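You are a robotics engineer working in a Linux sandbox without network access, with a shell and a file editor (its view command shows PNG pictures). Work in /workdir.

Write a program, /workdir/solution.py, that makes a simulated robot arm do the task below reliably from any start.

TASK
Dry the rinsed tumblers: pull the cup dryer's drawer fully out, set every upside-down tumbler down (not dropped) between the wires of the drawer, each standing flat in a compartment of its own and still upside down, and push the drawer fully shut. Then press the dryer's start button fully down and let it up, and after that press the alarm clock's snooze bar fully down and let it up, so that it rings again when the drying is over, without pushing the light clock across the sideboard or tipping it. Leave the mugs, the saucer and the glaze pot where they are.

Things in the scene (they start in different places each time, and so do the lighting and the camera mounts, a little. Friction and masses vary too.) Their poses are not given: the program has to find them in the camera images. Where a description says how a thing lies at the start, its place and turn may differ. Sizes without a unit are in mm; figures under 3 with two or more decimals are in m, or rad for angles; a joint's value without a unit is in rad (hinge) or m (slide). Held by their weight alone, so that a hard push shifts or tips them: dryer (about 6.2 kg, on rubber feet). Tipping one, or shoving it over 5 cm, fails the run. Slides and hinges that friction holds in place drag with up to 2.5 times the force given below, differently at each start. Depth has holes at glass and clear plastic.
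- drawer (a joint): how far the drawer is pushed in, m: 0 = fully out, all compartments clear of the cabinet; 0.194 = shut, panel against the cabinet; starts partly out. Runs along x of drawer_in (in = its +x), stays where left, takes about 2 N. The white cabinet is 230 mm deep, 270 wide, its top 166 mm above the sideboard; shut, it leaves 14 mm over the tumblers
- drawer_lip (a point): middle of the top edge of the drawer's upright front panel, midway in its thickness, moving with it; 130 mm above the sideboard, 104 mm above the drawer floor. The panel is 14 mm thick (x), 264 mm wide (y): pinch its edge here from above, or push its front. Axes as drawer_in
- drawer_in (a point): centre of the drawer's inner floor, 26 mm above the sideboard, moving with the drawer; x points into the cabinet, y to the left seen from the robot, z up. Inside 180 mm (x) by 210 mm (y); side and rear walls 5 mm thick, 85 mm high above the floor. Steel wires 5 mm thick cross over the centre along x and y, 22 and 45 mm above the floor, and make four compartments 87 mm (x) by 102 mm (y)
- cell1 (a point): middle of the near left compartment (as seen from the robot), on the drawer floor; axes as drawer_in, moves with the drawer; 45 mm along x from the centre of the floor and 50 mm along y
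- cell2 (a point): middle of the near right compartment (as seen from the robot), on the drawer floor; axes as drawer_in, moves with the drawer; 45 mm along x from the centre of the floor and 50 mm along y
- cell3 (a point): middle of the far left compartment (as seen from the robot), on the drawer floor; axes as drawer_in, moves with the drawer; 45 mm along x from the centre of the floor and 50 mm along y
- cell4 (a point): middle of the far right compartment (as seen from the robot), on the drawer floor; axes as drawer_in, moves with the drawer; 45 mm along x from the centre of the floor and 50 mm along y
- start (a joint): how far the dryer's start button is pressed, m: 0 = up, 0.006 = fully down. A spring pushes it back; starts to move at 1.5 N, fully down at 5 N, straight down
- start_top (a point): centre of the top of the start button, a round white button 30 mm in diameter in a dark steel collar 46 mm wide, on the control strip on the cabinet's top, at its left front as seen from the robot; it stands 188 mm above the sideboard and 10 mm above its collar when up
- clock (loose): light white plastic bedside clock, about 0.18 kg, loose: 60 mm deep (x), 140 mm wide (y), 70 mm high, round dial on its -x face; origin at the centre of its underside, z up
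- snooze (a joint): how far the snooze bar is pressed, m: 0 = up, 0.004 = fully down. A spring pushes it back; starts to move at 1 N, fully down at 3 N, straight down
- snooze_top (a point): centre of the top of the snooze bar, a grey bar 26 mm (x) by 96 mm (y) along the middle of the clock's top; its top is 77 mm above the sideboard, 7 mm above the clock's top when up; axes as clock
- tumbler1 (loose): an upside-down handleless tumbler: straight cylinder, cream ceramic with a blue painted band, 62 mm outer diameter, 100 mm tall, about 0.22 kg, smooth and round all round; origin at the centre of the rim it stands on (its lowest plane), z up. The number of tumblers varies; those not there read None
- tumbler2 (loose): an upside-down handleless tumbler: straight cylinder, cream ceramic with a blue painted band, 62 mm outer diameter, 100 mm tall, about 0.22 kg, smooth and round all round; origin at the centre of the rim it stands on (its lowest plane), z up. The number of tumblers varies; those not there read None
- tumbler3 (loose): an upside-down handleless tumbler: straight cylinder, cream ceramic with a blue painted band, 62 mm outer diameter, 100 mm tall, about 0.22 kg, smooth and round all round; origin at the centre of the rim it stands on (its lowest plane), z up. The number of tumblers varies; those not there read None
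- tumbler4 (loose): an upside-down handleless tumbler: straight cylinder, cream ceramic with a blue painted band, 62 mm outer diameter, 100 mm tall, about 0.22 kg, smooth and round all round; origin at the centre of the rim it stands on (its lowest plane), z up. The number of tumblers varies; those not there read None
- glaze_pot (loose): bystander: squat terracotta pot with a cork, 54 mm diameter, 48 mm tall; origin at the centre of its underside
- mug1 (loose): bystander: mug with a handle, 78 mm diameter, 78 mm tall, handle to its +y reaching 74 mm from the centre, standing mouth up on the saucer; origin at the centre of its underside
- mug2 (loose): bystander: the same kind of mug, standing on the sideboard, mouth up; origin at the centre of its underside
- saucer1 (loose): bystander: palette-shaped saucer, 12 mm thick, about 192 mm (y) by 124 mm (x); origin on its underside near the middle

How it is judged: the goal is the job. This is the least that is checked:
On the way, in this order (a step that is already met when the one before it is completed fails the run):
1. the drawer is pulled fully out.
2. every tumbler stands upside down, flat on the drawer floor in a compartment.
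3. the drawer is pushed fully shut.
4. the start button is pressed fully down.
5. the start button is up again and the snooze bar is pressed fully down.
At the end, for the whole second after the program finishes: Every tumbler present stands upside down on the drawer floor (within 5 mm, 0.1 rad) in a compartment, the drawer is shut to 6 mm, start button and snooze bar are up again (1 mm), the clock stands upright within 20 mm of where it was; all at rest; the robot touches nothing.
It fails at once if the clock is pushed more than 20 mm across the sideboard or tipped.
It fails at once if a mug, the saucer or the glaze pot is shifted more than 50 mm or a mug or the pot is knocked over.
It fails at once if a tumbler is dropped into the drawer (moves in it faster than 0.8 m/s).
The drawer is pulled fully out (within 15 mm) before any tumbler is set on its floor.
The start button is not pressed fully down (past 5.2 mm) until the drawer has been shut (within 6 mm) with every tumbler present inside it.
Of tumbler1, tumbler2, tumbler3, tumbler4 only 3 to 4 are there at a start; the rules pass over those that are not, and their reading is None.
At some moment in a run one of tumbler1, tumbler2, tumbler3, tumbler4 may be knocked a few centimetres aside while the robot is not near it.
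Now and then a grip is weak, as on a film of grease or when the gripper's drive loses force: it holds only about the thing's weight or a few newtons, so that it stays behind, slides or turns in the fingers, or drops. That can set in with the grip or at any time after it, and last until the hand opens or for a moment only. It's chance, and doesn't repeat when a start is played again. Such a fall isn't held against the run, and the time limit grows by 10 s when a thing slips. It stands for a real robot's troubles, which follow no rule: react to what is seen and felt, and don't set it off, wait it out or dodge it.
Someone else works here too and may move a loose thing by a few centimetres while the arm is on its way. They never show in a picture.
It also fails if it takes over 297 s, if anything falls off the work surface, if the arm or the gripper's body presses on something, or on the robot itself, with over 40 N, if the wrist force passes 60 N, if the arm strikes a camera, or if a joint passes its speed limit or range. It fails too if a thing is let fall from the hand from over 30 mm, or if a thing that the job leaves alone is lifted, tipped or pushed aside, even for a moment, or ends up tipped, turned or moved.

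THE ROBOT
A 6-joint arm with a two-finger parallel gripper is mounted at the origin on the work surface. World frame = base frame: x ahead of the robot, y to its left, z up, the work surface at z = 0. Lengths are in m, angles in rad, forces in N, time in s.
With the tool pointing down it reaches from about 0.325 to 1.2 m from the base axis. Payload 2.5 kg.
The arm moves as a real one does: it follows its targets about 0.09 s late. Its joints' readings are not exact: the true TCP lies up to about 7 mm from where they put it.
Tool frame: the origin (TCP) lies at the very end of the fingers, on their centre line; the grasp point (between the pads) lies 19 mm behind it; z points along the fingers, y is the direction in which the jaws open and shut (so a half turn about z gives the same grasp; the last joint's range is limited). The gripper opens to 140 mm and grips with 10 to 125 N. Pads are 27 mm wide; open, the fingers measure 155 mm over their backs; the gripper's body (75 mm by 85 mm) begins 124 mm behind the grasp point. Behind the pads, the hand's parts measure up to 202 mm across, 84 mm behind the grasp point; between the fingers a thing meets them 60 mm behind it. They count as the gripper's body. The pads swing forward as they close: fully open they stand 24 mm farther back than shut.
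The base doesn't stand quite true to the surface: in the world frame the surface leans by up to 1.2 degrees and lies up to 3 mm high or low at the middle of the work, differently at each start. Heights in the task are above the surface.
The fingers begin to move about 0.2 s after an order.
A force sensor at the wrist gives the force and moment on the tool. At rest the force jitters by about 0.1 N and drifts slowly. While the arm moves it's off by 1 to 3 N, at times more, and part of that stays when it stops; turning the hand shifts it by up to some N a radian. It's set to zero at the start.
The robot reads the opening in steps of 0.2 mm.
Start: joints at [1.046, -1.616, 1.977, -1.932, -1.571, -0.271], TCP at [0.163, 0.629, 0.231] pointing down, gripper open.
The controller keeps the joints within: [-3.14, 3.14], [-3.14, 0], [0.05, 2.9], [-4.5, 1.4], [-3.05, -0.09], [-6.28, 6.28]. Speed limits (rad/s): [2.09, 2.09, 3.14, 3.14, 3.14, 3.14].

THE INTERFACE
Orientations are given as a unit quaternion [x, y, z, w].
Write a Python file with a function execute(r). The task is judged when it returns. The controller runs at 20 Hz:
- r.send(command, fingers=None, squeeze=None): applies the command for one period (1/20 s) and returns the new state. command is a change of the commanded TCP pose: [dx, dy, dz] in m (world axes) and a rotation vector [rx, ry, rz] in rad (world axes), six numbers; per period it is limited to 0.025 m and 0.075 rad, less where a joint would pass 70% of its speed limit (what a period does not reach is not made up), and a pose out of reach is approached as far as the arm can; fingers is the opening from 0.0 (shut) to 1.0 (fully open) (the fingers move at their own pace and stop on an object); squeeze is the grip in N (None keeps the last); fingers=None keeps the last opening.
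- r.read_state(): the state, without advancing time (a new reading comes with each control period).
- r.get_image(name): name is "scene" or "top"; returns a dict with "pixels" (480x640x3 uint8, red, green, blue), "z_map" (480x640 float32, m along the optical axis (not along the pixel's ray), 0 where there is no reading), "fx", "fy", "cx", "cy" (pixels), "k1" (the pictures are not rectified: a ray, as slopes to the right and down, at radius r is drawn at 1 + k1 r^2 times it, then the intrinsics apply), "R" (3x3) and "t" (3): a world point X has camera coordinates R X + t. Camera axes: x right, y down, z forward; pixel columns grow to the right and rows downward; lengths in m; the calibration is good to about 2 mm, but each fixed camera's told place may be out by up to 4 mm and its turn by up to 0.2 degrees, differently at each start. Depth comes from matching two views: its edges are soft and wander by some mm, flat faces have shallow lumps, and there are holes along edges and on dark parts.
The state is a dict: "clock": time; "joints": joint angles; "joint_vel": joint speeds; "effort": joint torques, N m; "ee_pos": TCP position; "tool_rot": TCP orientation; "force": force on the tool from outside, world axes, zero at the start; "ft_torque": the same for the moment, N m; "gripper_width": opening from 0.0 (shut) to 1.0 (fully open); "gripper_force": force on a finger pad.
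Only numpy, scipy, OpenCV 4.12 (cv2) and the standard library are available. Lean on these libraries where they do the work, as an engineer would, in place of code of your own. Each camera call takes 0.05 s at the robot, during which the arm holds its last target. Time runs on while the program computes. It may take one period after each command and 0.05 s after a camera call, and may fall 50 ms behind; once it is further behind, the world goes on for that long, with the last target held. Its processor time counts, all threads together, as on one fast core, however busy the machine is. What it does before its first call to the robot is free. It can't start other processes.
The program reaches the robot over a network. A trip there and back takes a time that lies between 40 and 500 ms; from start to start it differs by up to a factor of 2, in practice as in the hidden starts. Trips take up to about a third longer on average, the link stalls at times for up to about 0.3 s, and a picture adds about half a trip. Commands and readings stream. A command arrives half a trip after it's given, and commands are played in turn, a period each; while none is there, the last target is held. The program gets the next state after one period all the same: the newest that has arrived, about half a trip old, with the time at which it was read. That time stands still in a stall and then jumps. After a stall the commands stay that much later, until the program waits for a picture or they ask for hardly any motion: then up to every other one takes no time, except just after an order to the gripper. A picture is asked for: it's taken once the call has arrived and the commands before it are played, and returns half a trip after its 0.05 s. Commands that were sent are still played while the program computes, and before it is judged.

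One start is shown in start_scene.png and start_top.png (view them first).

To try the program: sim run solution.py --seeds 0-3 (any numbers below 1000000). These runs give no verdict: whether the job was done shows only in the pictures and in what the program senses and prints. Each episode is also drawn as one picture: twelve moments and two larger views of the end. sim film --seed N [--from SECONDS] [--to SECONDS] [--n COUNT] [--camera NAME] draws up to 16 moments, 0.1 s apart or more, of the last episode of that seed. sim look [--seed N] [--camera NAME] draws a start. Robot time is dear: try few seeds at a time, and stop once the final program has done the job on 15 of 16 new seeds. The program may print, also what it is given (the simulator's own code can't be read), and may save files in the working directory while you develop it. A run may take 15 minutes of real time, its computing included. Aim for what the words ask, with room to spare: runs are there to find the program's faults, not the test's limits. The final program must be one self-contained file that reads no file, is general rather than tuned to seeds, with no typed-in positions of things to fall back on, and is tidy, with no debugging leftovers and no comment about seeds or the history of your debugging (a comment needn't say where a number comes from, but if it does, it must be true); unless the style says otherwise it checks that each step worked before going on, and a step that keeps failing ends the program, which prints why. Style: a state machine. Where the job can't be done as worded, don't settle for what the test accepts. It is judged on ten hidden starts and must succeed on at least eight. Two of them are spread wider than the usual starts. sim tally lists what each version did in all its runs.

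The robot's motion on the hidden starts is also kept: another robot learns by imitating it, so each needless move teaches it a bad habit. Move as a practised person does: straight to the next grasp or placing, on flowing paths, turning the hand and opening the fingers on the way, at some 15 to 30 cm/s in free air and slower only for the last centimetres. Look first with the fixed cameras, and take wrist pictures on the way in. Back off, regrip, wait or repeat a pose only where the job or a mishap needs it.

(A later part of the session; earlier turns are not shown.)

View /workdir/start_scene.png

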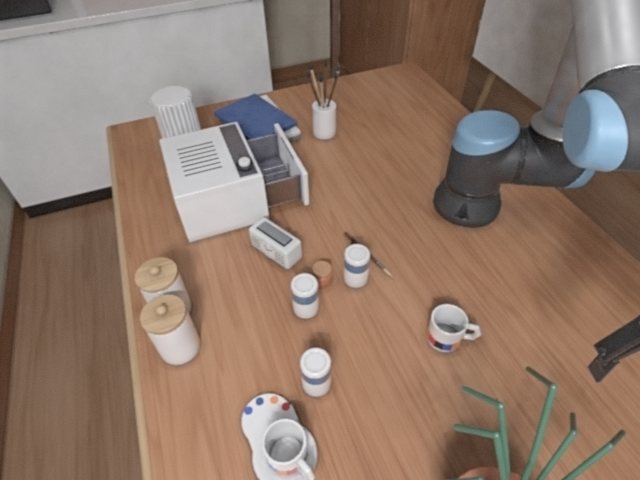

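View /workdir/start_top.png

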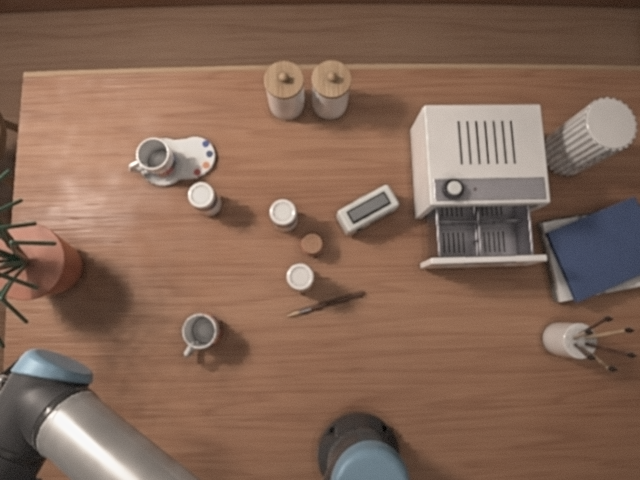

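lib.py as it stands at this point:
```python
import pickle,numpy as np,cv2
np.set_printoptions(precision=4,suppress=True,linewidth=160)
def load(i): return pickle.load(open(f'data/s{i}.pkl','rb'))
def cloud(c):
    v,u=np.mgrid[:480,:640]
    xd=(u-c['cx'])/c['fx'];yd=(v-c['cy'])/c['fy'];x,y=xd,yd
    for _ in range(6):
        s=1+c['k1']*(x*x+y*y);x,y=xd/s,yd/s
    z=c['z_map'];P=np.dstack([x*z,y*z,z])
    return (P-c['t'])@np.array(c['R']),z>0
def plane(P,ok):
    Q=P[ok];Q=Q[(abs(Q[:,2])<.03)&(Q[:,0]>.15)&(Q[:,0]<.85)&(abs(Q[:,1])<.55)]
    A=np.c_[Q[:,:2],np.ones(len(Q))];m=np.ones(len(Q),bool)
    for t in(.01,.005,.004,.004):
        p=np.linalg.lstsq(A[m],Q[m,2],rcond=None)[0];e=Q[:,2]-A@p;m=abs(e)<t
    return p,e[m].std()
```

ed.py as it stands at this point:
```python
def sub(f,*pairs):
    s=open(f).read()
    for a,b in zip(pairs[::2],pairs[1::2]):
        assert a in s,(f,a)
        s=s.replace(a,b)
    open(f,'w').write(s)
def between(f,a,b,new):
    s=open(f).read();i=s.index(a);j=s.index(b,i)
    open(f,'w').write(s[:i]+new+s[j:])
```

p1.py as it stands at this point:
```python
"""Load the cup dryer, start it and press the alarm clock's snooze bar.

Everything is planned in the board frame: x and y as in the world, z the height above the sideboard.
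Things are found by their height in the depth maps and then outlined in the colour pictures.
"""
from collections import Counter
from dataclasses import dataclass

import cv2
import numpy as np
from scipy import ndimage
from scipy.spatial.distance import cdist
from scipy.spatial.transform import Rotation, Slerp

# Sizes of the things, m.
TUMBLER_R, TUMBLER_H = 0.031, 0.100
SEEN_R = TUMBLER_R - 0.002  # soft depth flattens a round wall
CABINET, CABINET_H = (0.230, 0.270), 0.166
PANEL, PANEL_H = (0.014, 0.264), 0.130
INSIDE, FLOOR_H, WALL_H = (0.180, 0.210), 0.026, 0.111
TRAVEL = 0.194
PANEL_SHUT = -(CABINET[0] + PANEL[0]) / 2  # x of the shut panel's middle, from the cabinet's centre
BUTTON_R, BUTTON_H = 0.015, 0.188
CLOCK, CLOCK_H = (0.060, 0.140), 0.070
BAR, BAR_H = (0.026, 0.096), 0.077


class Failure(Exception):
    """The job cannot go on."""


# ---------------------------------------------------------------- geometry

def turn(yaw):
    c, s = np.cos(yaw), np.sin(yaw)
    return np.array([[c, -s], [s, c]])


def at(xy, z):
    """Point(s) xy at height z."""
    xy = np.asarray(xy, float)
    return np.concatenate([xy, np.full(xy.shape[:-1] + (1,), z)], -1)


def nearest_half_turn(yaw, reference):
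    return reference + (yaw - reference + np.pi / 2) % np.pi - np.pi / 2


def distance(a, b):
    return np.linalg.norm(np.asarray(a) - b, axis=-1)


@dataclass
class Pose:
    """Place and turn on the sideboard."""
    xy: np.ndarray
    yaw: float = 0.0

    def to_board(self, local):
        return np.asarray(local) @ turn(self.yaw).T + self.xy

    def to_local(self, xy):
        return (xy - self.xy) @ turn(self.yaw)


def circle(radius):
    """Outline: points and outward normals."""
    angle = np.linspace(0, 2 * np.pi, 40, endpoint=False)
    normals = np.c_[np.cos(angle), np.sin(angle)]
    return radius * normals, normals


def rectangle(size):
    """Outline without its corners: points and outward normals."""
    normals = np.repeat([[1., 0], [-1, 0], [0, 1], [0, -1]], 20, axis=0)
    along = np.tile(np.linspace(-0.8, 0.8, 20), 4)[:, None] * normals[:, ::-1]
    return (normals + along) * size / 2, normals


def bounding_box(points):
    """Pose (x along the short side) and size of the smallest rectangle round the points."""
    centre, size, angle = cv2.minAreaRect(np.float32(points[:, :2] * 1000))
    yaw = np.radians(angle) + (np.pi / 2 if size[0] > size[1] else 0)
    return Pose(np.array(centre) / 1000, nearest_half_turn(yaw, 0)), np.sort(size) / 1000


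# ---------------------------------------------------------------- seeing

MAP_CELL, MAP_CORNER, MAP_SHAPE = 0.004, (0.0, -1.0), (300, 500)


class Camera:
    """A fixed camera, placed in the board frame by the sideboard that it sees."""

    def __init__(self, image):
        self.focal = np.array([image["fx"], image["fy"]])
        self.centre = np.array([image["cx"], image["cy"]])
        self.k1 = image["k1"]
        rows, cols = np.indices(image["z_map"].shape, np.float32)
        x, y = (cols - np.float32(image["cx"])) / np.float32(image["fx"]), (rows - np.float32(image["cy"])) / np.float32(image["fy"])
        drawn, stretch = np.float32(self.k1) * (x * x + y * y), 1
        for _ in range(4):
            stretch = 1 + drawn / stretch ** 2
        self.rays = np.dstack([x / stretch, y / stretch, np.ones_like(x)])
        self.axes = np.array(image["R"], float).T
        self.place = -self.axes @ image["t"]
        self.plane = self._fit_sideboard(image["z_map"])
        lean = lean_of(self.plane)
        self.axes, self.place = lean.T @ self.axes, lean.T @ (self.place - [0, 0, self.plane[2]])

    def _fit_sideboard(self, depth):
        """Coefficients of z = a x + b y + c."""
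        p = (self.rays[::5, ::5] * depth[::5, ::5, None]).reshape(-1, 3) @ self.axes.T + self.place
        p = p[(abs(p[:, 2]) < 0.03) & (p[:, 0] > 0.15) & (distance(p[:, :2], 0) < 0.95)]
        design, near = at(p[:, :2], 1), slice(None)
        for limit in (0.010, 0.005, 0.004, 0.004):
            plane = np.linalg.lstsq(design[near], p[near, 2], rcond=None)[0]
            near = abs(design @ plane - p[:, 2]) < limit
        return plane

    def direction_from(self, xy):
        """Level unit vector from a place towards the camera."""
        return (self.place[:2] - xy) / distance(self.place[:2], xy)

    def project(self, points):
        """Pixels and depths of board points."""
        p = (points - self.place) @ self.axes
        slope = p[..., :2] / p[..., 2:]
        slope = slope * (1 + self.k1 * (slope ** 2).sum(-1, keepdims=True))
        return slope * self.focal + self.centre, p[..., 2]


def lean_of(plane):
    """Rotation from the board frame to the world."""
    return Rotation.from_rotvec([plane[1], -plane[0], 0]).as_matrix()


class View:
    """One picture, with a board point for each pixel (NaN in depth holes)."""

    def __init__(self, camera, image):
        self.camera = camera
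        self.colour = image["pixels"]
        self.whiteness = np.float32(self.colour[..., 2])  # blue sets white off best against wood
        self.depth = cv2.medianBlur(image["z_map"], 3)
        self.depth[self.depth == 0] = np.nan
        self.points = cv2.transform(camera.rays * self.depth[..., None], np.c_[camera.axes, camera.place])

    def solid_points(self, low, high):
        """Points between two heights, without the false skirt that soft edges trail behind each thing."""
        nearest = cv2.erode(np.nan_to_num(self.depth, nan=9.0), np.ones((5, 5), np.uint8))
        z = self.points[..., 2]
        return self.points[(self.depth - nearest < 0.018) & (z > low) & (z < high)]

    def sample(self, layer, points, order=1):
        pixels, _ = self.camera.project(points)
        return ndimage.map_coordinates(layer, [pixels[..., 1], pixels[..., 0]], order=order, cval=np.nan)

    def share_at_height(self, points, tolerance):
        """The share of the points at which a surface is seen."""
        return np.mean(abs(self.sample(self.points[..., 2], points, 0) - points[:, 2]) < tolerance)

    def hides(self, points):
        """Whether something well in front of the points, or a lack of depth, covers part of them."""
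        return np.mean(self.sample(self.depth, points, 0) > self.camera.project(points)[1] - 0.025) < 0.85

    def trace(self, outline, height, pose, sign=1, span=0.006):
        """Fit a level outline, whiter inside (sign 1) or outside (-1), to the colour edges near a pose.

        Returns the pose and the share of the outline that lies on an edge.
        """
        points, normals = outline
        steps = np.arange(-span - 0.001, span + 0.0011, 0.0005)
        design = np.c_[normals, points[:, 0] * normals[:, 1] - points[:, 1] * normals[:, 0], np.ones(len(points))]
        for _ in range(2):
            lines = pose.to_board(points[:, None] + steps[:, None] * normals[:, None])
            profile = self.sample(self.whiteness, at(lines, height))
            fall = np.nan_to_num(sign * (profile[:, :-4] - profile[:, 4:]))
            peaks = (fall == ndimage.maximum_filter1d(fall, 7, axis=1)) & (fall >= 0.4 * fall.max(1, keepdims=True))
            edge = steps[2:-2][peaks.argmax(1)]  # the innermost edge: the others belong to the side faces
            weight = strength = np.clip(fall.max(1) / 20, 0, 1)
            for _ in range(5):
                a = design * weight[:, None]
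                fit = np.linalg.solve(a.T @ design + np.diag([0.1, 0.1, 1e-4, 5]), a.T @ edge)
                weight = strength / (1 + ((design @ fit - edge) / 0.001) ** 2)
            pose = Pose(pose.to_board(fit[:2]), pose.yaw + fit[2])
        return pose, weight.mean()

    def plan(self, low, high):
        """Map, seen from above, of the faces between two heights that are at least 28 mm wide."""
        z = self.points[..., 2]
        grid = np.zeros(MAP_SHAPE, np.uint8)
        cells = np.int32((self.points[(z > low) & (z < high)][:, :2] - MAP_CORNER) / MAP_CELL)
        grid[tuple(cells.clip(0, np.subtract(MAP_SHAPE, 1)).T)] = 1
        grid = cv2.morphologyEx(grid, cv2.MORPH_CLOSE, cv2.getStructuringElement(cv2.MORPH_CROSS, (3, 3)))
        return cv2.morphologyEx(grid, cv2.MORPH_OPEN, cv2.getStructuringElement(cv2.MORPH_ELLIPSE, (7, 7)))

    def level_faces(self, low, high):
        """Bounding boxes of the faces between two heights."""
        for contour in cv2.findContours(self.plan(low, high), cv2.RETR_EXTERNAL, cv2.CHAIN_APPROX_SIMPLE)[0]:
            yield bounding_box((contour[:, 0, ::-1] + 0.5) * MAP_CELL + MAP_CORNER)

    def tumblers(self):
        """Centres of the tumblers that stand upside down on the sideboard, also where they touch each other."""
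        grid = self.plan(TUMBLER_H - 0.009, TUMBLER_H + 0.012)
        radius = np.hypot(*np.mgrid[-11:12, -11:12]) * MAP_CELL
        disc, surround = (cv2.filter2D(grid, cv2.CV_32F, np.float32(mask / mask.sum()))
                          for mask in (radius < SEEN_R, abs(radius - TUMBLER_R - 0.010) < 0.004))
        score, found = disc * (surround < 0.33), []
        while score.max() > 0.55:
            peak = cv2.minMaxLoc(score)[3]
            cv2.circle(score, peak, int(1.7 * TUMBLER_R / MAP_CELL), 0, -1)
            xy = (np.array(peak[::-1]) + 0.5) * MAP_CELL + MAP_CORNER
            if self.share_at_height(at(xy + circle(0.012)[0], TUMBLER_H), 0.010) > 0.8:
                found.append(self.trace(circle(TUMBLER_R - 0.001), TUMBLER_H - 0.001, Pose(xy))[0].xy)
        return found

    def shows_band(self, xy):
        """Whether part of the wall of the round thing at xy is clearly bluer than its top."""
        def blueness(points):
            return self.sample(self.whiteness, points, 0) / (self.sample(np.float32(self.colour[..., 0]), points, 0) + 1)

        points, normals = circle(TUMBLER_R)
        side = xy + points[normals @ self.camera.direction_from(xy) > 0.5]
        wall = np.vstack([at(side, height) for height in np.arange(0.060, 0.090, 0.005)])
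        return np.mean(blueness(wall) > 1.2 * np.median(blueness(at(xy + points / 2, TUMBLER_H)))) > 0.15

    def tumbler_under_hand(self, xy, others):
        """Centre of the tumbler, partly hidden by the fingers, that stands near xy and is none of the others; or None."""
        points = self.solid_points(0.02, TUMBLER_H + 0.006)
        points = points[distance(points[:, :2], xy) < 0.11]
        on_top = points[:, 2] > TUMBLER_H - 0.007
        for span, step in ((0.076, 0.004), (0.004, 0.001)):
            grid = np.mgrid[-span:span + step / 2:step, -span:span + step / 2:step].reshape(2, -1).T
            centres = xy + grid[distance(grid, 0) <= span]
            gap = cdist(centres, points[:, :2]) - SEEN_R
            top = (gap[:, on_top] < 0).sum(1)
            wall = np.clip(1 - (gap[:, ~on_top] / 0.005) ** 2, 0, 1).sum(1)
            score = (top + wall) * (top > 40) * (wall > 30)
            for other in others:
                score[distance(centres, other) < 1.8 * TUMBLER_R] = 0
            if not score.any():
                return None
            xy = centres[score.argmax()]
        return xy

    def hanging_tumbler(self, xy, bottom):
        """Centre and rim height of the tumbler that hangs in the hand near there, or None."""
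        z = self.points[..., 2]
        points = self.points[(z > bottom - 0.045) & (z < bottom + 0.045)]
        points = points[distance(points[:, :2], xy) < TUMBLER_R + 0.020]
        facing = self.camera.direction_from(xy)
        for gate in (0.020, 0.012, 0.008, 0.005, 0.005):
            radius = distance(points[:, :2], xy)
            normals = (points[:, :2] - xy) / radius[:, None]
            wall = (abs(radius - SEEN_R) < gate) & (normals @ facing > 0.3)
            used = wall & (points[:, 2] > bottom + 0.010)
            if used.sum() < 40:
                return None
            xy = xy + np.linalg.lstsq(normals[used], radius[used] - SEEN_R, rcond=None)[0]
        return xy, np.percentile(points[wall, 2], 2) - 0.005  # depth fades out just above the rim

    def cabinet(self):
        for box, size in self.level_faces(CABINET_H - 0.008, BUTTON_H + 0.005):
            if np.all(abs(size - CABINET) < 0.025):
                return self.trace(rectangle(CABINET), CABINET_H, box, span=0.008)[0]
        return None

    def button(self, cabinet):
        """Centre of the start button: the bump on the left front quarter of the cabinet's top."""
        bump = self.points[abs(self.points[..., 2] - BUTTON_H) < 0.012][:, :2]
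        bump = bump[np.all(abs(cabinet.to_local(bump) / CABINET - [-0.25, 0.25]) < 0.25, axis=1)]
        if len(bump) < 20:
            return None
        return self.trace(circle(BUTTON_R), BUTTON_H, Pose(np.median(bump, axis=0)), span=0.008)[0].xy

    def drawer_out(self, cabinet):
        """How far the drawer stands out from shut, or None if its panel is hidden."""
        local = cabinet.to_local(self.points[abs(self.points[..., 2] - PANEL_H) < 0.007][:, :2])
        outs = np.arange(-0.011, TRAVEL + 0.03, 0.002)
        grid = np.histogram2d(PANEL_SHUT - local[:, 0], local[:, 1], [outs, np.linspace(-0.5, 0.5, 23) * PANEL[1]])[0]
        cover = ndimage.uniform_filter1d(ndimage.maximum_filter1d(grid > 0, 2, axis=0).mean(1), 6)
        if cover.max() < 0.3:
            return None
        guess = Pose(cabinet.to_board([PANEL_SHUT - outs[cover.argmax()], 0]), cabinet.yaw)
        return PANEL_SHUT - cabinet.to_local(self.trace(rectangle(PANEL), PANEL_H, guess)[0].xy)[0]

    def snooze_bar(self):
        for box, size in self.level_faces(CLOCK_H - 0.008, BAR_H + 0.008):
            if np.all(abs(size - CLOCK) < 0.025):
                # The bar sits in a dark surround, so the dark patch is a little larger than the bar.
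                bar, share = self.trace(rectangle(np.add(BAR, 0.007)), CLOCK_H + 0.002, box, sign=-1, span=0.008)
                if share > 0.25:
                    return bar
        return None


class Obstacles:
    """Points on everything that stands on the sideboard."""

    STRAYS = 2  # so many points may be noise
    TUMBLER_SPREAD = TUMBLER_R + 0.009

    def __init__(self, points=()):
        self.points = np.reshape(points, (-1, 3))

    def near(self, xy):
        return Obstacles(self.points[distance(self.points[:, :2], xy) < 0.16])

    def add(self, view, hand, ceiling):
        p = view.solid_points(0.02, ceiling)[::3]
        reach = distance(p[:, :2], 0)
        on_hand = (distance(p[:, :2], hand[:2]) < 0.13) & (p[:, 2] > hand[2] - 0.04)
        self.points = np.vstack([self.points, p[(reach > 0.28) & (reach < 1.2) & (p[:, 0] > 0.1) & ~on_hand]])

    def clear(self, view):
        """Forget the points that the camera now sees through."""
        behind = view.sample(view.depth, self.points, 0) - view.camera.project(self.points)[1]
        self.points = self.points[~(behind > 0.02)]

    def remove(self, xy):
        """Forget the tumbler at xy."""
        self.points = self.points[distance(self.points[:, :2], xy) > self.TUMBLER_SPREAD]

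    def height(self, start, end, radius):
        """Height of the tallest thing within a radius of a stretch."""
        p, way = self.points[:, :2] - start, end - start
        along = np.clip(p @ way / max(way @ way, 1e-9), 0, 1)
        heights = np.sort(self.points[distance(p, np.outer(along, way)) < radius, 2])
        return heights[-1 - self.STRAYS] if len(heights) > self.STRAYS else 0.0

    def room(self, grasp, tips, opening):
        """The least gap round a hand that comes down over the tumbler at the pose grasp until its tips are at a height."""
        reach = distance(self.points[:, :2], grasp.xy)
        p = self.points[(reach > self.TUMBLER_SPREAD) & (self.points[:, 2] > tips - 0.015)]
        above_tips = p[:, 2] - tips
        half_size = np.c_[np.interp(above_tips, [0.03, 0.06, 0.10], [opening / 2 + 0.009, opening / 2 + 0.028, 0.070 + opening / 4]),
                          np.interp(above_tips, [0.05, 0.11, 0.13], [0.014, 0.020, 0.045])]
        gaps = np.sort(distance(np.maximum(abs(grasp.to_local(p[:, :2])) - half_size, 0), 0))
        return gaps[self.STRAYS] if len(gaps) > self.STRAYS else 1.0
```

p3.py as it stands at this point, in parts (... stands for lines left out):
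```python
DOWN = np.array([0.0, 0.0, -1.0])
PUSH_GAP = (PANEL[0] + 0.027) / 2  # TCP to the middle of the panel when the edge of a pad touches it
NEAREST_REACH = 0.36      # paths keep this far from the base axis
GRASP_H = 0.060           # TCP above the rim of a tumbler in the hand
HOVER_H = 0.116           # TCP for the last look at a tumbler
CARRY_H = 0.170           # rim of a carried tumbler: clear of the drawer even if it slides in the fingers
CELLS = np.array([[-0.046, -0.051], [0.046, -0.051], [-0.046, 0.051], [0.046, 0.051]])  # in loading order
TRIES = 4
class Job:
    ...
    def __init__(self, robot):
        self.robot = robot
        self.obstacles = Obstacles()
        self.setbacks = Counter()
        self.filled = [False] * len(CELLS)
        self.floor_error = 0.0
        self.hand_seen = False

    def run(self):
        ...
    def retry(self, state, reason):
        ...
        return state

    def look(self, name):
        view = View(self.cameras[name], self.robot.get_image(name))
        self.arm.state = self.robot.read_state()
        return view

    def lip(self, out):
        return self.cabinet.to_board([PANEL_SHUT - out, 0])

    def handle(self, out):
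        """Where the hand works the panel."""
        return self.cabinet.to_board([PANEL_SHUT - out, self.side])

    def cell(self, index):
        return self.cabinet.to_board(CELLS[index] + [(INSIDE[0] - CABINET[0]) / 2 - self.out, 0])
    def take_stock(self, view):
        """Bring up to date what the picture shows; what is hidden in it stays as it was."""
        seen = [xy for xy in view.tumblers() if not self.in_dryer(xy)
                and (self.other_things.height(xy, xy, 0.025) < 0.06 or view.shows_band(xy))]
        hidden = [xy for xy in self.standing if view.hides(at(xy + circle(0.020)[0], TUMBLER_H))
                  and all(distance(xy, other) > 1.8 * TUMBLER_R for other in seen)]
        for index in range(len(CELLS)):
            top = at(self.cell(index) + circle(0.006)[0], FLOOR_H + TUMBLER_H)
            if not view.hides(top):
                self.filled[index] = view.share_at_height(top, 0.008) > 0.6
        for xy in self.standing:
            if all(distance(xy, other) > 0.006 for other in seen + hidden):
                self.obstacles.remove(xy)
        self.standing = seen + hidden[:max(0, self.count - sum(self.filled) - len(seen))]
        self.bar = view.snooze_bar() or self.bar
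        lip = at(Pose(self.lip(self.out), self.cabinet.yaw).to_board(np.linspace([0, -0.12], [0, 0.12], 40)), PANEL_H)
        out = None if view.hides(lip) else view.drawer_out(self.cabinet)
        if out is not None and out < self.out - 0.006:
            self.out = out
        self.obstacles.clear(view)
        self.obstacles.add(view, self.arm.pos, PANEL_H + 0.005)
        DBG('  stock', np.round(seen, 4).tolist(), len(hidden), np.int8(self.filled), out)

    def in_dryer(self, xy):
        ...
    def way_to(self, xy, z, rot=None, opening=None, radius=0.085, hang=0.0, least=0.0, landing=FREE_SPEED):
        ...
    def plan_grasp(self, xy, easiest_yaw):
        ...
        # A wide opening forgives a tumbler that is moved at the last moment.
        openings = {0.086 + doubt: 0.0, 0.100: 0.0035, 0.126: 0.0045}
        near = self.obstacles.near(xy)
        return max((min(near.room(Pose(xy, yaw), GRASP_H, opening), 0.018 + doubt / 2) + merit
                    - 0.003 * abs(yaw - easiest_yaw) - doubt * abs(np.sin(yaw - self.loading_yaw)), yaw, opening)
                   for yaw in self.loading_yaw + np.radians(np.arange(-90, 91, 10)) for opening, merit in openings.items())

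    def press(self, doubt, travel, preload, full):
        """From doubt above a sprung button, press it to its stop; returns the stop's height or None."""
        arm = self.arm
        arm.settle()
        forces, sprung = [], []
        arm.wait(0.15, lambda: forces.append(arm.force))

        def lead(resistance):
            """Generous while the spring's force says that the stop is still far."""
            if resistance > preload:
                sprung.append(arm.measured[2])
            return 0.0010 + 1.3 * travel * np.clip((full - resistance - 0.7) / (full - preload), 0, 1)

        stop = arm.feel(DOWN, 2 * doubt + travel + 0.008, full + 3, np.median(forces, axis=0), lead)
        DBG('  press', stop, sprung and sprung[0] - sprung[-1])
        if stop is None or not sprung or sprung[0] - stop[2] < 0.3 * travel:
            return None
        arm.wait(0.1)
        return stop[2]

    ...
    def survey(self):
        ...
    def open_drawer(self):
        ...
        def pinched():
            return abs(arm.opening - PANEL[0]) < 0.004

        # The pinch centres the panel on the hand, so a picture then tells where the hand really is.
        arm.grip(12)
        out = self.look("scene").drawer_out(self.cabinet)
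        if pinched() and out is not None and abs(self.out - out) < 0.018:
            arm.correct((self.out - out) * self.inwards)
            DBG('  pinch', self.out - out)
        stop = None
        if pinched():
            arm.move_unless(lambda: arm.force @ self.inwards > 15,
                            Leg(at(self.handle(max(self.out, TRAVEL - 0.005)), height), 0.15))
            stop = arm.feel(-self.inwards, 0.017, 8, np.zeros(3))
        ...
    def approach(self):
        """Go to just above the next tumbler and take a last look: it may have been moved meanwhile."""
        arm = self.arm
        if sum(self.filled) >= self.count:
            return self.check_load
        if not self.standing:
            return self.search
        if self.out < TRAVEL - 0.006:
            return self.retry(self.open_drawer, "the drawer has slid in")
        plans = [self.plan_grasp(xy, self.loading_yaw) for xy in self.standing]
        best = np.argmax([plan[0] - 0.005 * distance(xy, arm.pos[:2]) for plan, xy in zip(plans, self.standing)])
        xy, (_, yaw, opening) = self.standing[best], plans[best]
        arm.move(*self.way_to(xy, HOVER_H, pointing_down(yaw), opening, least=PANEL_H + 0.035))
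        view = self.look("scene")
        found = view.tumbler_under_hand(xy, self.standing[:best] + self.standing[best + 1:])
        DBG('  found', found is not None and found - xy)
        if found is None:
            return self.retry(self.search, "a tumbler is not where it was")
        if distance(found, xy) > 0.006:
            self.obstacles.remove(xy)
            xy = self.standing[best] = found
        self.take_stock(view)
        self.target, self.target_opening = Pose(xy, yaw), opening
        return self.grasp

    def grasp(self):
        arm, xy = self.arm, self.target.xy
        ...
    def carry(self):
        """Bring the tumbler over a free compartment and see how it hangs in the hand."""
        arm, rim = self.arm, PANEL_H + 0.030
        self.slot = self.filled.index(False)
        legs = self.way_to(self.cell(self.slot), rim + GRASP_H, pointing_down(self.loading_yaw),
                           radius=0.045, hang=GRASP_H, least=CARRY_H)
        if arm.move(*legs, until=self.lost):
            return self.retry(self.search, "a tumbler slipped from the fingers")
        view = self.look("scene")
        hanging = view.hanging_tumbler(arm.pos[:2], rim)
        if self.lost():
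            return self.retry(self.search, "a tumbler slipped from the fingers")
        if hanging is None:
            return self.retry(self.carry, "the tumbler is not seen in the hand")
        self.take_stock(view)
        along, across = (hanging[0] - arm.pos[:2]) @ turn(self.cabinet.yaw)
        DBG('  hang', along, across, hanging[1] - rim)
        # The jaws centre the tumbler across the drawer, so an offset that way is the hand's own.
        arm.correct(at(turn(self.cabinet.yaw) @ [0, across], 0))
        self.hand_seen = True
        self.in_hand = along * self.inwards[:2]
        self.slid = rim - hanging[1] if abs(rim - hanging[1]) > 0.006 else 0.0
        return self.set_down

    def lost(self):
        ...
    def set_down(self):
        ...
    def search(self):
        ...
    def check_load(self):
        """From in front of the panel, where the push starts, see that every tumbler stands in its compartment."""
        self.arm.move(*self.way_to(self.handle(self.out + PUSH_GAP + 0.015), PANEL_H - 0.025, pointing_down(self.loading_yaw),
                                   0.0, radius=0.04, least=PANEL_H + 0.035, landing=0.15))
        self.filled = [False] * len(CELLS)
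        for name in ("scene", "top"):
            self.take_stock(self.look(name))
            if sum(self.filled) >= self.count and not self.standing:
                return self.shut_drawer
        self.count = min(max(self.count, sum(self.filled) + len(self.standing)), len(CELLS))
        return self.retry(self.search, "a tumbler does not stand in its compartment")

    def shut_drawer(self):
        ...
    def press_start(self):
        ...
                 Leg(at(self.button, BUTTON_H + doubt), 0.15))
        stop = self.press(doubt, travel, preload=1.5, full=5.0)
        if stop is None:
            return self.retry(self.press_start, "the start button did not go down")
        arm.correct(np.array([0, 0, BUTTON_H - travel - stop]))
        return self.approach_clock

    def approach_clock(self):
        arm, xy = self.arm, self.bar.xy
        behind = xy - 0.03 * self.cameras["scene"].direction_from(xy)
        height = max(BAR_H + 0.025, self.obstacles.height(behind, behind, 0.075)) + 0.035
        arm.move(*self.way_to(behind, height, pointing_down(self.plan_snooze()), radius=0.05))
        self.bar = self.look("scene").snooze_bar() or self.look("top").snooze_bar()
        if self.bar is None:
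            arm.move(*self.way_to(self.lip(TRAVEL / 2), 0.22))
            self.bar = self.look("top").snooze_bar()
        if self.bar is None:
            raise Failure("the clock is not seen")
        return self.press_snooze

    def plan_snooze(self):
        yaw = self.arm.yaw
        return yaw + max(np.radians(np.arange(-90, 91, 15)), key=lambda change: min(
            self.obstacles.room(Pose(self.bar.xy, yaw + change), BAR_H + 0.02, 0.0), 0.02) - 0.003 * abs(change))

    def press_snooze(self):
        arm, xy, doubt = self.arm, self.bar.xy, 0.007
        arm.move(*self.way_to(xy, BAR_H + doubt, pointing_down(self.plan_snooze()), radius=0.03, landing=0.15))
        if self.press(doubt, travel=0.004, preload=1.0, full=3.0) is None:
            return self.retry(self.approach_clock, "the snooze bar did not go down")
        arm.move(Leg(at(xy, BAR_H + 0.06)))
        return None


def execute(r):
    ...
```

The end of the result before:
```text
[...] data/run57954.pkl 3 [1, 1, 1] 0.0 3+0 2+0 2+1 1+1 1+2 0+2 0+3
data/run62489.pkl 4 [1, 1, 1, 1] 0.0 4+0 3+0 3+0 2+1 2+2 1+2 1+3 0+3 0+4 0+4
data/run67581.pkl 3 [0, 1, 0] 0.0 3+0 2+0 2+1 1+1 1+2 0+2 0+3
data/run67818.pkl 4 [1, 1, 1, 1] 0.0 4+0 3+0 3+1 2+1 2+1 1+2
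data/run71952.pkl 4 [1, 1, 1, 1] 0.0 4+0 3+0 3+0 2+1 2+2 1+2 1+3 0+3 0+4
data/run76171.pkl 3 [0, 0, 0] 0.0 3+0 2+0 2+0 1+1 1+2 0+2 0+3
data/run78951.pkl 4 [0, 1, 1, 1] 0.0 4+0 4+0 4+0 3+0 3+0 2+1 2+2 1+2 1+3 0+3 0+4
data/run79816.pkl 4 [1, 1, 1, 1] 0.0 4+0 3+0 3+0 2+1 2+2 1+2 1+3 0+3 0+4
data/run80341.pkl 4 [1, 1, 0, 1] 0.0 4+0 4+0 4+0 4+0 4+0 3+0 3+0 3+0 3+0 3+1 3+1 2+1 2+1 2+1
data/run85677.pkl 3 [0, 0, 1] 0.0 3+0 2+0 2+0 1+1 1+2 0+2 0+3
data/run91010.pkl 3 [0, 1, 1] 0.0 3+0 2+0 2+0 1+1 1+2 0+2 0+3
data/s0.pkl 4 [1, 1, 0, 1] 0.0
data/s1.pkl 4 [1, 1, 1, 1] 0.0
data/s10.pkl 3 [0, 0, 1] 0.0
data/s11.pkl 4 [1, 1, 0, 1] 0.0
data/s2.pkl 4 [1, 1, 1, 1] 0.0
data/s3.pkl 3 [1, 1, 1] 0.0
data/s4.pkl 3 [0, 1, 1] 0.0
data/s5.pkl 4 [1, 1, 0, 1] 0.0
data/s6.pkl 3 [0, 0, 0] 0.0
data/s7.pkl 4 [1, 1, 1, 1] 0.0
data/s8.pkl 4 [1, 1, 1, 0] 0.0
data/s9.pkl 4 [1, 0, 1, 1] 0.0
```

```bash
cd /workdir; cat > v2.py <<'E'
from lib import *
from p1 import *
np.set_printoptions(precision=2)
for i in(6,10,5,7,1):
    d=load(i)['scene'];v=View(Camera(d),d);p,n=circle(TUMBLER_R)
    bl=lambda q:v.sample(v.whiteness,q,0)/(v.sample(np.float32(v.colour[...,0]),q,0)+1)
    for t in v.tumblers():
        s=t+p[n@v.camera.direction_from(t)>.5];print(i,t,np.array([np.median(bl(at(s,h))) for h in np.arange(.03,.091,.005)])/np.median(bl(at(t+p/2,.1))))
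E
python3 v2.py
```

```text
6 [0.61 0.32] [0.89 0.9  0.9  0.91 0.92 0.93 0.95 0.98 1.02 1.03 1.06 1.02 1.  ]
6 [0.54 0.13] [0.88 0.88 0.88 0.89 0.9  0.91 0.94 0.98 1.05 1.08 1.07 1.02 0.97]
6 [0.49 0.38] [0.82 0.81 0.81 0.81 0.83 0.84 0.82 0.83 0.89 0.94 0.92 0.91 0.93]
10 [0.37 0.23] [0.93 0.93 0.93 0.94 0.94 0.95 0.98 1.04 1.1  1.15 1.17 1.1  1.03]
10 [0.63 0.28] [0.93 0.93 0.93 0.94 0.94 0.94 0.95 0.97 1.01 1.06 1.09 1.09 1.08]
10 [0.55 0.1 ] [0.95 0.95 0.94 0.94 0.95 0.95 0.97 1.01 1.1  1.15 1.16 1.12 1.08]
5 [0.67 0.19] [0.93 0.93 0.94 0.94 0.95 0.96 0.99 1.05 1.12 1.21 1.3  1.27 1.2 ]
5 [0.5  0.44] [0.93 0.93 0.93 0.94 0.95 0.96 0.97 1.   1.09 1.15 1.19 1.18 1.1 ]
5 [ 0.45 -0.  ] [0.96 0.97 0.96 0.97 0.97 0.98 1.02 1.08 1.19 1.38 1.43 1.42 1.26]
5 [0.39 0.3 ] [0.96 0.96 0.96 0.96 0.97 0.97 1.   1.07 1.19 1.29 1.35 1.3  1.22]
5 [ 0.27 -0.48] [0.98 0.98 0.98 0.98 0.98 0.98 0.98 0.98 0.99 0.99 0.99 0.99 0.99]
7 [0.62 0.24] [0.95 0.95 0.95 0.96 0.97 0.99 1.02 1.07 1.2  1.26 1.3  1.27 1.12]
7 [0.55 0.31] [0.92 0.92 0.92 0.93 0.94 0.96 0.99 1.07 1.18 1.21 1.2  1.16 1.04]
7 [0.47 0.23] [0.95 0.95 0.95 0.96 0.97 0.98 1.03 1.13 1.22 1.28 1.3  1.26 1.17]
7 [0.43 0.09] [0.96 0.96 0.96 0.96 0.99 1.   1.09 1.19 1.32 1.37 1.35 1.26 1.13]
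7 [ 0.24 -0.48] [0.95 0.96 0.96 0.96 0.96 0.96 0.97 0.97 0.97 0.97 0.97 0.98 0.98]
1 [0.7  0.17] [0.89 0.89 0.89 0.9  0.92 0.94 0.98 1.03 1.15 1.15 1.17 1.1  1.02]
1 [0.4  0.33] [0.89 0.9  0.9  0.9  0.93 0.95 0.97 1.05 1.18 1.22 1.23 1.18 1.07]
1 [0.5  0.32] [0.92 0.92 0.92 0.93 0.94 0.95 0.96 1.02 1.12 1.14 1.14 1.12 1.03]
1 [0.48 0.03] [0.97 0.96 0.96 0.96 0.98 1.   1.07 1.17 1.29 1.35 1.35 1.18 1.07]
```

```bash
cd /workdir; python3 - <<'E'
from ed import *
between('p1.py','    def shows_band','    def tumbler_under_hand','''    def shows_band(self, xy):
        """Whether the wall of the round thing at xy is bluer at the height of a tumbler's band than below it."""
        points, normals = circle(TUMBLER_R)
        side = xy + points[normals @ self.camera.direction_from(xy) > 0.5]
        band, below = (np.median(self.sample(self.blue, at(side, z)) / (self.sample(self.red, at(side, z)) + 1))
                       for z in (0.076, 0.040))
        return band > 1.08 * below

''')
sub('p1.py','''        self.colour = image["pixels"]
        self.whiteness = np.float32(self.colour[..., 2])  # blue sets white off best against wood
''','''        self.red, _, self.blue = cv2.split(np.float32(image["pixels"]))
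''','self.sample(self.whiteness, at(lines, height))','self.sample(self.blue, at(lines, height))  # blue sets white off best against wood',
'''        rows, cols = np.indices(image["z_map"].shape, np.float32)
        x, y = (cols - np.float32(image["cx"])) / np.float32(image["fx"]), (rows - np.float32(image["cy"])) / np.float32(image["fy"])
        drawn, stretch = np.float32(self.k1) * (x * x + y * y), 1
''','''        rows, cols = np.indices(image["z_map"].shape)
        x, y = (cols - image["cx"]) / image["fx"], (rows - image["cy"]) / image["fy"]
        drawn, stretch = self.k1 * (x * x + y * y), 1
''','np.dstack([x / stretch, y / stretch, np.ones_like(x)])','np.float32(np.dstack([x / stretch, y / stretch, np.ones_like(x)]))')
sub('p3.py','        self.bar = view.snooze_bar() or self.bar\n','','0.017, 8, np.zeros(3)','0.017, 10, np.zeros(3)',
'''    def lip(self, out):
        return self.cabinet.to_board([PANEL_SHUT - out, 0])

''','','''at(Pose(self.lip(self.out), self.cabinet.yaw).to_board(np.linspace([0, -0.12], [0, 0.12], 40)), PANEL_H)''',
'''at(self.cabinet.to_board(np.linspace([0, -0.12], [0, 0.12], 40) + [PANEL_SHUT - self.out, 0]), PANEL_H)''',
'''            if not view.hides(top):
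                self.filled[index] = view.share_at_height(top, 0.008) > 0.6
''','''            if view.share_at_height(top, 0.008) > 0.6:
                self.filled[index] = True
            elif np.mean(view.depth_behind(top) > 0.02) > 0.6:
                self.filled[index] = False
''','''        self.take_stock(view)
        along, across''','''        self.take_stock(view)
        if self.out < TRAVEL - 0.012:
            raise Failure("the drawer has slid in while a tumbler is in the hand")
        if self.filled[self.slot]:
            return self.retry(self.carry, "the compartment is taken")
        along, across''',
'''        self.slot = self.filled.index(False)
''','''        if all(self.filled):
            raise Failure("no compartment is free")
        self.slot = self.filled.index(False)
''',
'''        self.filled = [False] * len(CELLS)
        self.floor_error = 0.0
        self.hand_seen = False
''','''        self.standing = []                   # centres of the tumblers on the sideboard
        self.filled = [False] * len(CELLS)
        self.out = None                      # how far the drawer stands out from shut
        self.floor_error = 0.0               # how much higher than seen the drawer floor is felt
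        self.hand_seen = False
''','''        arm.wait(0.15, lambda: forces.append(arm.force))
''','''        for _ in range(3):
            arm.wait(PERIOD)
            forces.append(arm.force)
''')
s=open('p3.py').read();i=s.index('    def plan_snooze');j=s.index('    def press_snooze');blk=s[i:j].replace('(self):\n','(self):\n        """The yaw nearest the present one at which the hand has room over the snooze bar."""\n')
s=s[:i]+s[j:];s=s.replace('    def press(self',blk+'    def press(self')
s=s.replace('    def approach_clock(self):\n','    def approach_clock(self):\n        """Let the button up, go over the clock without hiding it and see where it stands now."""\n')
open('p3.py','w').write(s)
sub('p1.py','''    def hides(self''','''    def depth_behind(self, points):
        """How far behind each point the camera sees a surface."""
        return self.sample(self.depth, points, 0) - self.camera.project(points)[1]

    def hides(self''','np.mean(self.sample(self.depth, points, 0) > self.camera.project(points)[1] - 0.025)','np.mean(self.depth_behind(points) > -0.025)',
'''        behind = view.sample(view.depth, self.points, 0) - view.camera.project(self.points)[1]
        self.points = self.points[~(behind > 0.02)]''','''        self.points = self.points[~(view.depth_behind(self.points) > 0.02)]''')
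E
sed -n '/^def DBG/,$p' t.py > t2.py; cat p1.py p2.py p3.py | grep -v 'DBG(' > solution.py; cat solution.py t2.py > t.py; python3 t.py | head -20; awk 'length>125' solution.py; sed -n '/the job$/,$p' solution.py | sed -n '120,400p'
```

```text
data/run18064.pkl 4 [1, 1, 1, 1] 0.0 4+0 3+0 3+1 2+1 2+2 1+2 1+3 0+3 0+4
data/run22473.pkl 3 [1, 1, 1] 0.0 3+0 2+0 2+1 1+1 1+2 1+2 1+2 1+2 0+2 0+3
data/run24496.pkl 3 [1, 1, 1] 0.0 3+0 2+0 2+1 1+1 1+2 0+2 0+3
data/run32942.pkl 3 [1, 1, 1] 0.0 3+0 2+0 2+0 1+1 1+2 0+2 0+3
data/run35434.pkl 4 [1, 1, 1, 1] 0.0 4+0 3+0 3+1 2+1 2+1 1+2 1+3 0+3 0+4
data/run38190.pkl 3 [1, 1, 1] 0.0 3+0 2+0 2+1 1+1 1+2 0+2 0+3
data/run42789.pkl 4 [1, 1, 1, 1] 0.0 4+0 3+0 3+1 2+1 2+2 1+2 1+3 0+3 0+4
data/run48135.pkl 4 [1, 1, 1, 1] 0.0 4+0 3+0 3+1 2+1 2+2 1+2 1+2 0+3 0+4
data/run48240.pkl 4 [1, 1, 1, 1] 0.0 4+0 3+0 3+1 2+1 2+1 1+2 1+3 0+3 0+4
data/run57954.pkl 3 [1, 1, 1] 0.0 3+0 2+0 2+1 1+1 1+2 0+2 0+3
data/run62489.pkl 4 [1, 1, 1, 1] 0.0 4+0 3+0 3+0 2+1 2+2 1+2 1+3 0+3 0+4 0+4
data/run67581.pkl 3 [1, 1, 1] 0.0 3+0 2+0 2+1 1+1 1+2 0+2 0+3
data/run67818.pkl 4 [1, 1, 1, 1] 0.0 4+0 3+0 3+1 2+1 2+1 1+2
data/run71952.pkl 4 [1, 1, 1, 1] 0.0 4+0 3+0 3+0 2+1 2+2 1+2 1+3 0+3 0+4
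data/run76171.pkl 3 [0, 1, 1] 0.0 3+0 2+0 2+0 1+1 1+2 0+2 0+3
data/run78951.pkl 4 [1, 1, 1, 1] 0.0 4+0 4+0 4+0 3+0 3+0 2+1 2+2 1+2 1+3 0+3 0+4
data/run79816.pkl 4 [1, 1, 1, 1] 0.0 4+0 3+0 3+0 2+1 2+2 1+2 1+3 0+3 0+4
data/run80341.pkl 4 [1, 1, 1, 1] 0.0 4+0 4+0 4+0 4+0 4+0 3+0 3+0 3+0 3+1 3+1 3+1 2+1 2+1 2+1
data/run85677.pkl 3 [1, 1, 1] 0.0 3+0 2+0 2+0 1+1 1+2 0+2 0+3
data/run91010.pkl 3 [1, 1, 1] 0.0 3+0 2+0 2+0 1+1 1+2 0+2 0+3
        half_size = np.c_[np.interp(above_tips, [0.03, 0.06, 0.10], [opening / 2 + 0.009, opening / 2 + 0.028, 0.070 + opening / 4]),
        self.arm.move(*self.way_to(self.handle(self.out + PUSH_GAP + 0.015), PANEL_H - 0.025, pointing_down(self.loading_yaw),
            arm.wait(PERIOD)
            forces.append(arm.force)

        def lead(resistance):
            """Generous while the spring's force says that the stop is still far."""
            if resistance > preload:
                sprung.append(arm.measured[2])
            return 0.0010 + 1.3 * travel * np.clip((full - resistance - 0.7) / (full - preload), 0, 1)

        stop = arm.feel(DOWN, 2 * doubt + travel + 0.008, full + 3, np.median(forces, axis=0), lead)
        if stop is None or not sprung or sprung[0] - stop[2] < 0.3 * travel:
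            return None
        arm.wait(0.1)
        return stop[2]

    # ------------------------------------------------------------ states

    def survey(self):
        images = {name: self.robot.get_image(name) for name in ("top", "scene")}
        self.cameras = {name: Camera(image) for name, image in images.items()}
        top, scene = (View(self.cameras[name], images[name]) for name in ("top", "scene"))
        self.cabinet = top.cabinet()
        if self.cabinet is None:
            return self.retry(self.survey, "the dryer is not seen")

        # The top camera sets the frame; the scene camera is moved to agree with it.
        self.standing, from_side = top.tumblers(), scene.tumblers()
        gaps = [a - b for a in self.standing for b in from_side if distance(a, b) < TUMBLER_R]
        if cabinet := scene.cabinet():
            gaps += [self.cabinet.xy - cabinet.xy] * 3
        gap = np.mean(gaps, axis=0) if gaps else np.zeros(2)
        self.cameras["scene"].place[:2] += gap
        scene = View(self.cameras["scene"], images["scene"])
        self.standing += [a for a in scene.tumblers()
                          if all(distance(a, b) > TUMBLER_R for b in self.standing) and scene.shows_band(a)]
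        self.count = len(self.standing)
        self.button, self.out = top.button(self.cabinet), top.drawer_out(self.cabinet)
        self.bar = top.snooze_bar() or scene.snooze_bar()
        if self.button is None or self.out is None or self.bar is None:
            return self.retry(self.survey, "the start button, the drawer or the clock is not seen")
        if not 3 <= self.count <= len(CELLS):
            return self.retry(self.survey, "the tumblers seen are not three or four")

        # The arm starts out trusting both cameras alike; amid the work the sideboard is within 3 mm of z = 0.
        plane = np.mean([camera.plane for camera in self.cameras.values()], axis=0)
        level = plane @ at((self.cabinet.xy + np.mean(self.standing, axis=0)) / 2, 1)
        plane[2] += np.clip(level, -0.003, 0.003) - level
        self.arm = Arm(self.robot, plane)
        self.arm.correct(at(gap / 2, 0))
        for view in (top, scene):
            self.obstacles.add(view, self.arm.pos, 0.32)
        self.other_things = Obstacles(self.obstacles.points)
        for xy in self.standing:
            self.other_things.remove(xy)
        self.inwards = at(turn(self.cabinet.yaw)[:, 0], 0)
        self.side = 0.0  # the middle of the panel, unless that comes too near the base
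        while abs(self.side) < 0.07 and distance(self.handle(TRAVEL + PUSH_GAP + 0.015), 0) < NEAREST_REACH - 0.015:
            self.side += 0.01 * np.sign(self.cabinet.xy[1])
        self.pinch_yaw = nearest_half_turn(self.cabinet.yaw, self.arm.yaw)
        self.loading_yaw = self.pinch_yaw + np.pi / 2
        return self.open_drawer

    def open_drawer(self):
        arm, height = self.arm, PANEL_H - 0.024
        if distance(arm.pos, at(self.handle(self.out), height)) > 0.010:
            opening = np.clip(2 * (self.out - 0.035), 0.038, 0.048)  # the inner knuckle has to clear the cabinet
            arm.move(*self.way_to(self.handle(self.out), height, pointing_down(self.pinch_yaw), opening, landing=0.15))

        def pinched():
            return abs(arm.opening - PANEL[0]) < 0.004

        # The pinch centres the panel on the hand, so a picture then tells where the hand really is.
        arm.grip(12)
        out = self.look("scene").drawer_out(self.cabinet)
        if pinched() and out is not None and abs(self.out - out) < 0.018:
            arm.correct((self.out - out) * self.inwards)
        stop = None
        if pinched():
            arm.move_unless(lambda: arm.force @ self.inwards > 15,
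                            Leg(at(self.handle(max(self.out, TRAVEL - 0.005)), height), 0.15))
            stop = arm.feel(-self.inwards, 0.017, 10, np.zeros(3))
        error = (at(self.handle(TRAVEL), height) - stop) @ self.inwards if stop is not None and pinched() else np.inf
        arm.open_to(0.036)
        if abs(error) < 0.012:
            arm.correct(error * self.inwards)
            self.out = TRAVEL
            return self.approach
        self.out = self.look("scene").drawer_out(self.cabinet) or self.out
        return self.retry(self.open_drawer, "the drawer did not come out to its stop")

    def approach(self):
        """Go to just above the next tumbler and take a last look: it may have been moved meanwhile."""
        arm = self.arm
        if sum(self.filled) >= self.count:
            return self.check_load
        if not self.standing:
            return self.search
        if self.out < TRAVEL - 0.006:
            return self.retry(self.open_drawer, "the drawer has slid in")
        plans = [self.plan_grasp(xy, self.loading_yaw) for xy in self.standing]
        best = np.argmax([plan[0] - 0.005 * distance(xy, arm.pos[:2]) for plan, xy in zip(plans, self.standing)])
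        xy, (_, yaw, opening) = self.standing[best], plans[best]
        arm.move(*self.way_to(xy, HOVER_H, pointing_down(yaw), opening, least=PANEL_H + 0.035))
        view = self.look("scene")
        found = view.tumbler_under_hand(xy, self.standing[:best] + self.standing[best + 1:])
        if found is None:
            return self.retry(self.search, "a tumbler is not where it was")
        if distance(found, xy) > 0.006:
            self.obstacles.remove(xy)
            xy = self.standing[best] = found
        self.take_stock(view)
        self.target, self.target_opening = Pose(xy, yaw), opening
        return self.grasp

    def grasp(self):
        arm, xy = self.arm, self.target.xy
        _, yaw, opening = self.plan_grasp(xy, self.target.yaw)
        if distance(xy, arm.pos[:2]) < 0.001 and self.obstacles.room(self.target, GRASP_H, self.target_opening) > 0.012:
            yaw, opening = self.target.yaw, self.target_opening
        if abs(arm.opening - opening) > 0.005:
            arm.open_to(opening)
        arm.move(Leg(at(xy, HOVER_H), blend=0.012, rot=pointing_down(yaw)), Leg(at(xy, GRASP_H), 0.16))
        if abs(arm.grip(15) - 2 * TUMBLER_R) > 0.005:
            arm.open_to(opening)
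            return self.retry(self.search, "the fingers missed a tumbler")
        self.standing = [other for other in self.standing if distance(other, xy) > TUMBLER_R]
        self.obstacles.remove(xy)
        return self.carry

    def carry(self):
        """Bring the tumbler over a free compartment and see how it hangs in the hand."""
        arm, rim = self.arm, PANEL_H + 0.030
        if all(self.filled):
            raise Failure("no compartment is free")
        self.slot = self.filled.index(False)
        legs = self.way_to(self.cell(self.slot), rim + GRASP_H, pointing_down(self.loading_yaw),
                           radius=0.045, hang=GRASP_H, least=CARRY_H)
        if arm.move(*legs, until=self.lost):
            return self.retry(self.search, "a tumbler slipped from the fingers")
        view = self.look("scene")
        hanging = view.hanging_tumbler(arm.pos[:2], rim)
        if self.lost():
            return self.retry(self.search, "a tumbler slipped from the fingers")
        if hanging is None:
            return self.retry(self.carry, "the tumbler is not seen in the hand")
        self.take_stock(view)
        if self.out < TRAVEL - 0.012:
            raise Failure("the drawer has slid in while a tumbler is in the hand")
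        if self.filled[self.slot]:
            return self.retry(self.carry, "the compartment is taken")
        along, across = (hanging[0] - arm.pos[:2]) @ turn(self.cabinet.yaw)
        # The jaws centre the tumbler across the drawer, so an offset that way is the hand's own.
        arm.correct(at(turn(self.cabinet.yaw) @ [0, across], 0))
        self.hand_seen = True
        self.in_hand = along * self.inwards[:2]
        self.slid = rim - hanging[1] if abs(rim - hanging[1]) > 0.006 else 0.0
        return self.set_down

    def lost(self):
        return self.arm.opening < 2 * TUMBLER_R - 0.010

    def set_down(self):
        arm, free_force = self.arm, self.arm.force
        xy, floor = self.cell(self.slot) - self.in_hand, FLOOR_H + GRASP_H + self.floor_error + self.slid
        margin = 0.009 if self.slid else 0.004
        onset = arm.move_unless(lambda: arm.force[2] - free_force[2] > 8,
                                Leg(at(xy, arm.pos[2] - 0.020), 0.16, 0.01), Leg(at(xy, floor + margin), 0.16),
                                until=self.lost)
        if onset is not None and onset[2] > floor + 0.035:  # more than it can slide without leaving the fingers
            return self.retry(self.carry, "a tumbler caught on its way into the drawer")
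        contact = None if self.lost() else arm.feel(DOWN, arm.pos[2] - floor + 0.008, 3.5, free_force)
        if self.lost():
            return self.retry(self.search, "a tumbler slipped from the fingers")
        # A weak grip slides on without resistance, but the tumbler's weight still leaves the wrist.
        if contact is None and arm.force[2] - free_force[2] < 1.2:
            return self.retry(self.carry, "a tumbler did not come down on the drawer floor")
        if contact is not None and abs(contact[2] - floor) < 0.004 and not self.slid:
            self.floor_error += (contact[2] - floor) / 2
        arm.open_to(2 * TUMBLER_R + 0.014)
        self.filled[self.slot] = True
        return self.approach

    def search(self):
        """After a mishap, account for every tumbler: from where the hand is, or else with the arm out of the way."""
        arm = self.arm
        for xy in (arm.pos[:2], self.handle(TRAVEL + 0.03)):
            arm.move(*self.way_to(xy, max(arm.pos[2], 0.21), opening=0.100))
            for name in ("scene", "top"):
                self.take_stock(self.look(name))
                if len(self.standing) + sum(self.filled) >= self.count:
                    return self.approach
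        return self.retry(self.search, "a tumbler stands upside down neither on the sideboard nor in the drawer")

    def check_load(self):
        """From in front of the panel, where the push starts, see that every tumbler stands in its compartment."""
        self.arm.move(*self.way_to(self.handle(self.out + PUSH_GAP + 0.015), PANEL_H - 0.025, pointing_down(self.loading_yaw),
                                   0.0, radius=0.04, least=PANEL_H + 0.035, landing=0.15))
        self.filled = [False] * len(CELLS)
        for name in ("scene", "top"):
            self.take_stock(self.look(name))
            if sum(self.filled) >= self.count and not self.standing:
                return self.shut_drawer
        self.count = min(max(self.count, sum(self.filled) + len(self.standing)), len(CELLS))
        return self.retry(self.search, "a tumbler does not stand in its compartment")

    def shut_drawer(self):
        arm, free_force = self.arm, self.arm.force
        shut = at(self.handle(PUSH_GAP), arm.pos[2])
        arm.move_unless(lambda: (free_force - arm.force) @ self.inwards > 20,
                        Leg(arm.pos + 0.018 * self.inwards, 0.05), Leg(shut - 0.003 * self.inwards, 0.15))
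        stop = arm.feel(self.inwards, distance(shut, arm.pos) + 0.008, 9, free_force)
        if stop is None or (shut - stop) @ self.inwards > 0.002:
            arm.move(Leg(arm.pos - 0.025 * self.inwards))
            out = self.look("scene").drawer_out(self.cabinet)
            if out is None or out > 0.004:
                return self.retry(self.shut_drawer, "the drawer did not shut")
        return self.press_start

    def press_start(self):
        arm, doubt, travel = self.arm, 0.014, 0.006
        over = BUTTON_H + 0.035
        back = arm.pos - (0.02 * self.inwards if arm.pos[2] < CABINET_H else 0)
        arm.move(Leg(at(back[:2], over), blend=0.035), Leg(at(self.button, over), blend=0.02),
                 Leg(at(self.button, BUTTON_H + doubt), 0.15))
        stop = self.press(doubt, travel, preload=1.5, full=5.0)
        if stop is None:
            return self.retry(self.press_start, "the start button did not go down")
        arm.correct(np.array([0, 0, BUTTON_H - travel - stop]))
        return self.approach_clock

    def approach_clock(self):
        """Let the button up, go over the clock without hiding it and see where it stands now."""
        arm, xy = self.arm, self.bar.xy
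        behind = xy - 0.03 * self.cameras["scene"].direction_from(xy)
        height = max(BAR_H + 0.025, self.obstacles.height(behind, behind, 0.075)) + 0.035
        arm.move(*self.way_to(behind, height, pointing_down(self.plan_snooze()), radius=0.05))
        self.bar = self.look("scene").snooze_bar() or self.look("top").snooze_bar()
        if self.bar is None:
            arm.move(*self.way_to(self.lip(TRAVEL / 2), 0.22))
            self.bar = self.look("top").snooze_bar()
        if self.bar is None:
            raise Failure("the clock is not seen")
        return self.press_snooze

    def press_snooze(self):
        arm, xy, doubt = self.arm, self.bar.xy, 0.007
        arm.move(*self.way_to(xy, BAR_H + doubt, pointing_down(self.plan_snooze()), radius=0.03, landing=0.15))
        if self.press(doubt, travel=0.004, preload=1.0, full=3.0) is None:
            return self.retry(self.approach_clock, "the snooze bar did not go down")
        arm.move(Leg(at(xy, BAR_H + 0.06)))
        return None


def execute(r):
    try:
        Job(r).run()
        print("Done.")
    except Failure as failure:
        print(f"Stopped: {failure}.")
```

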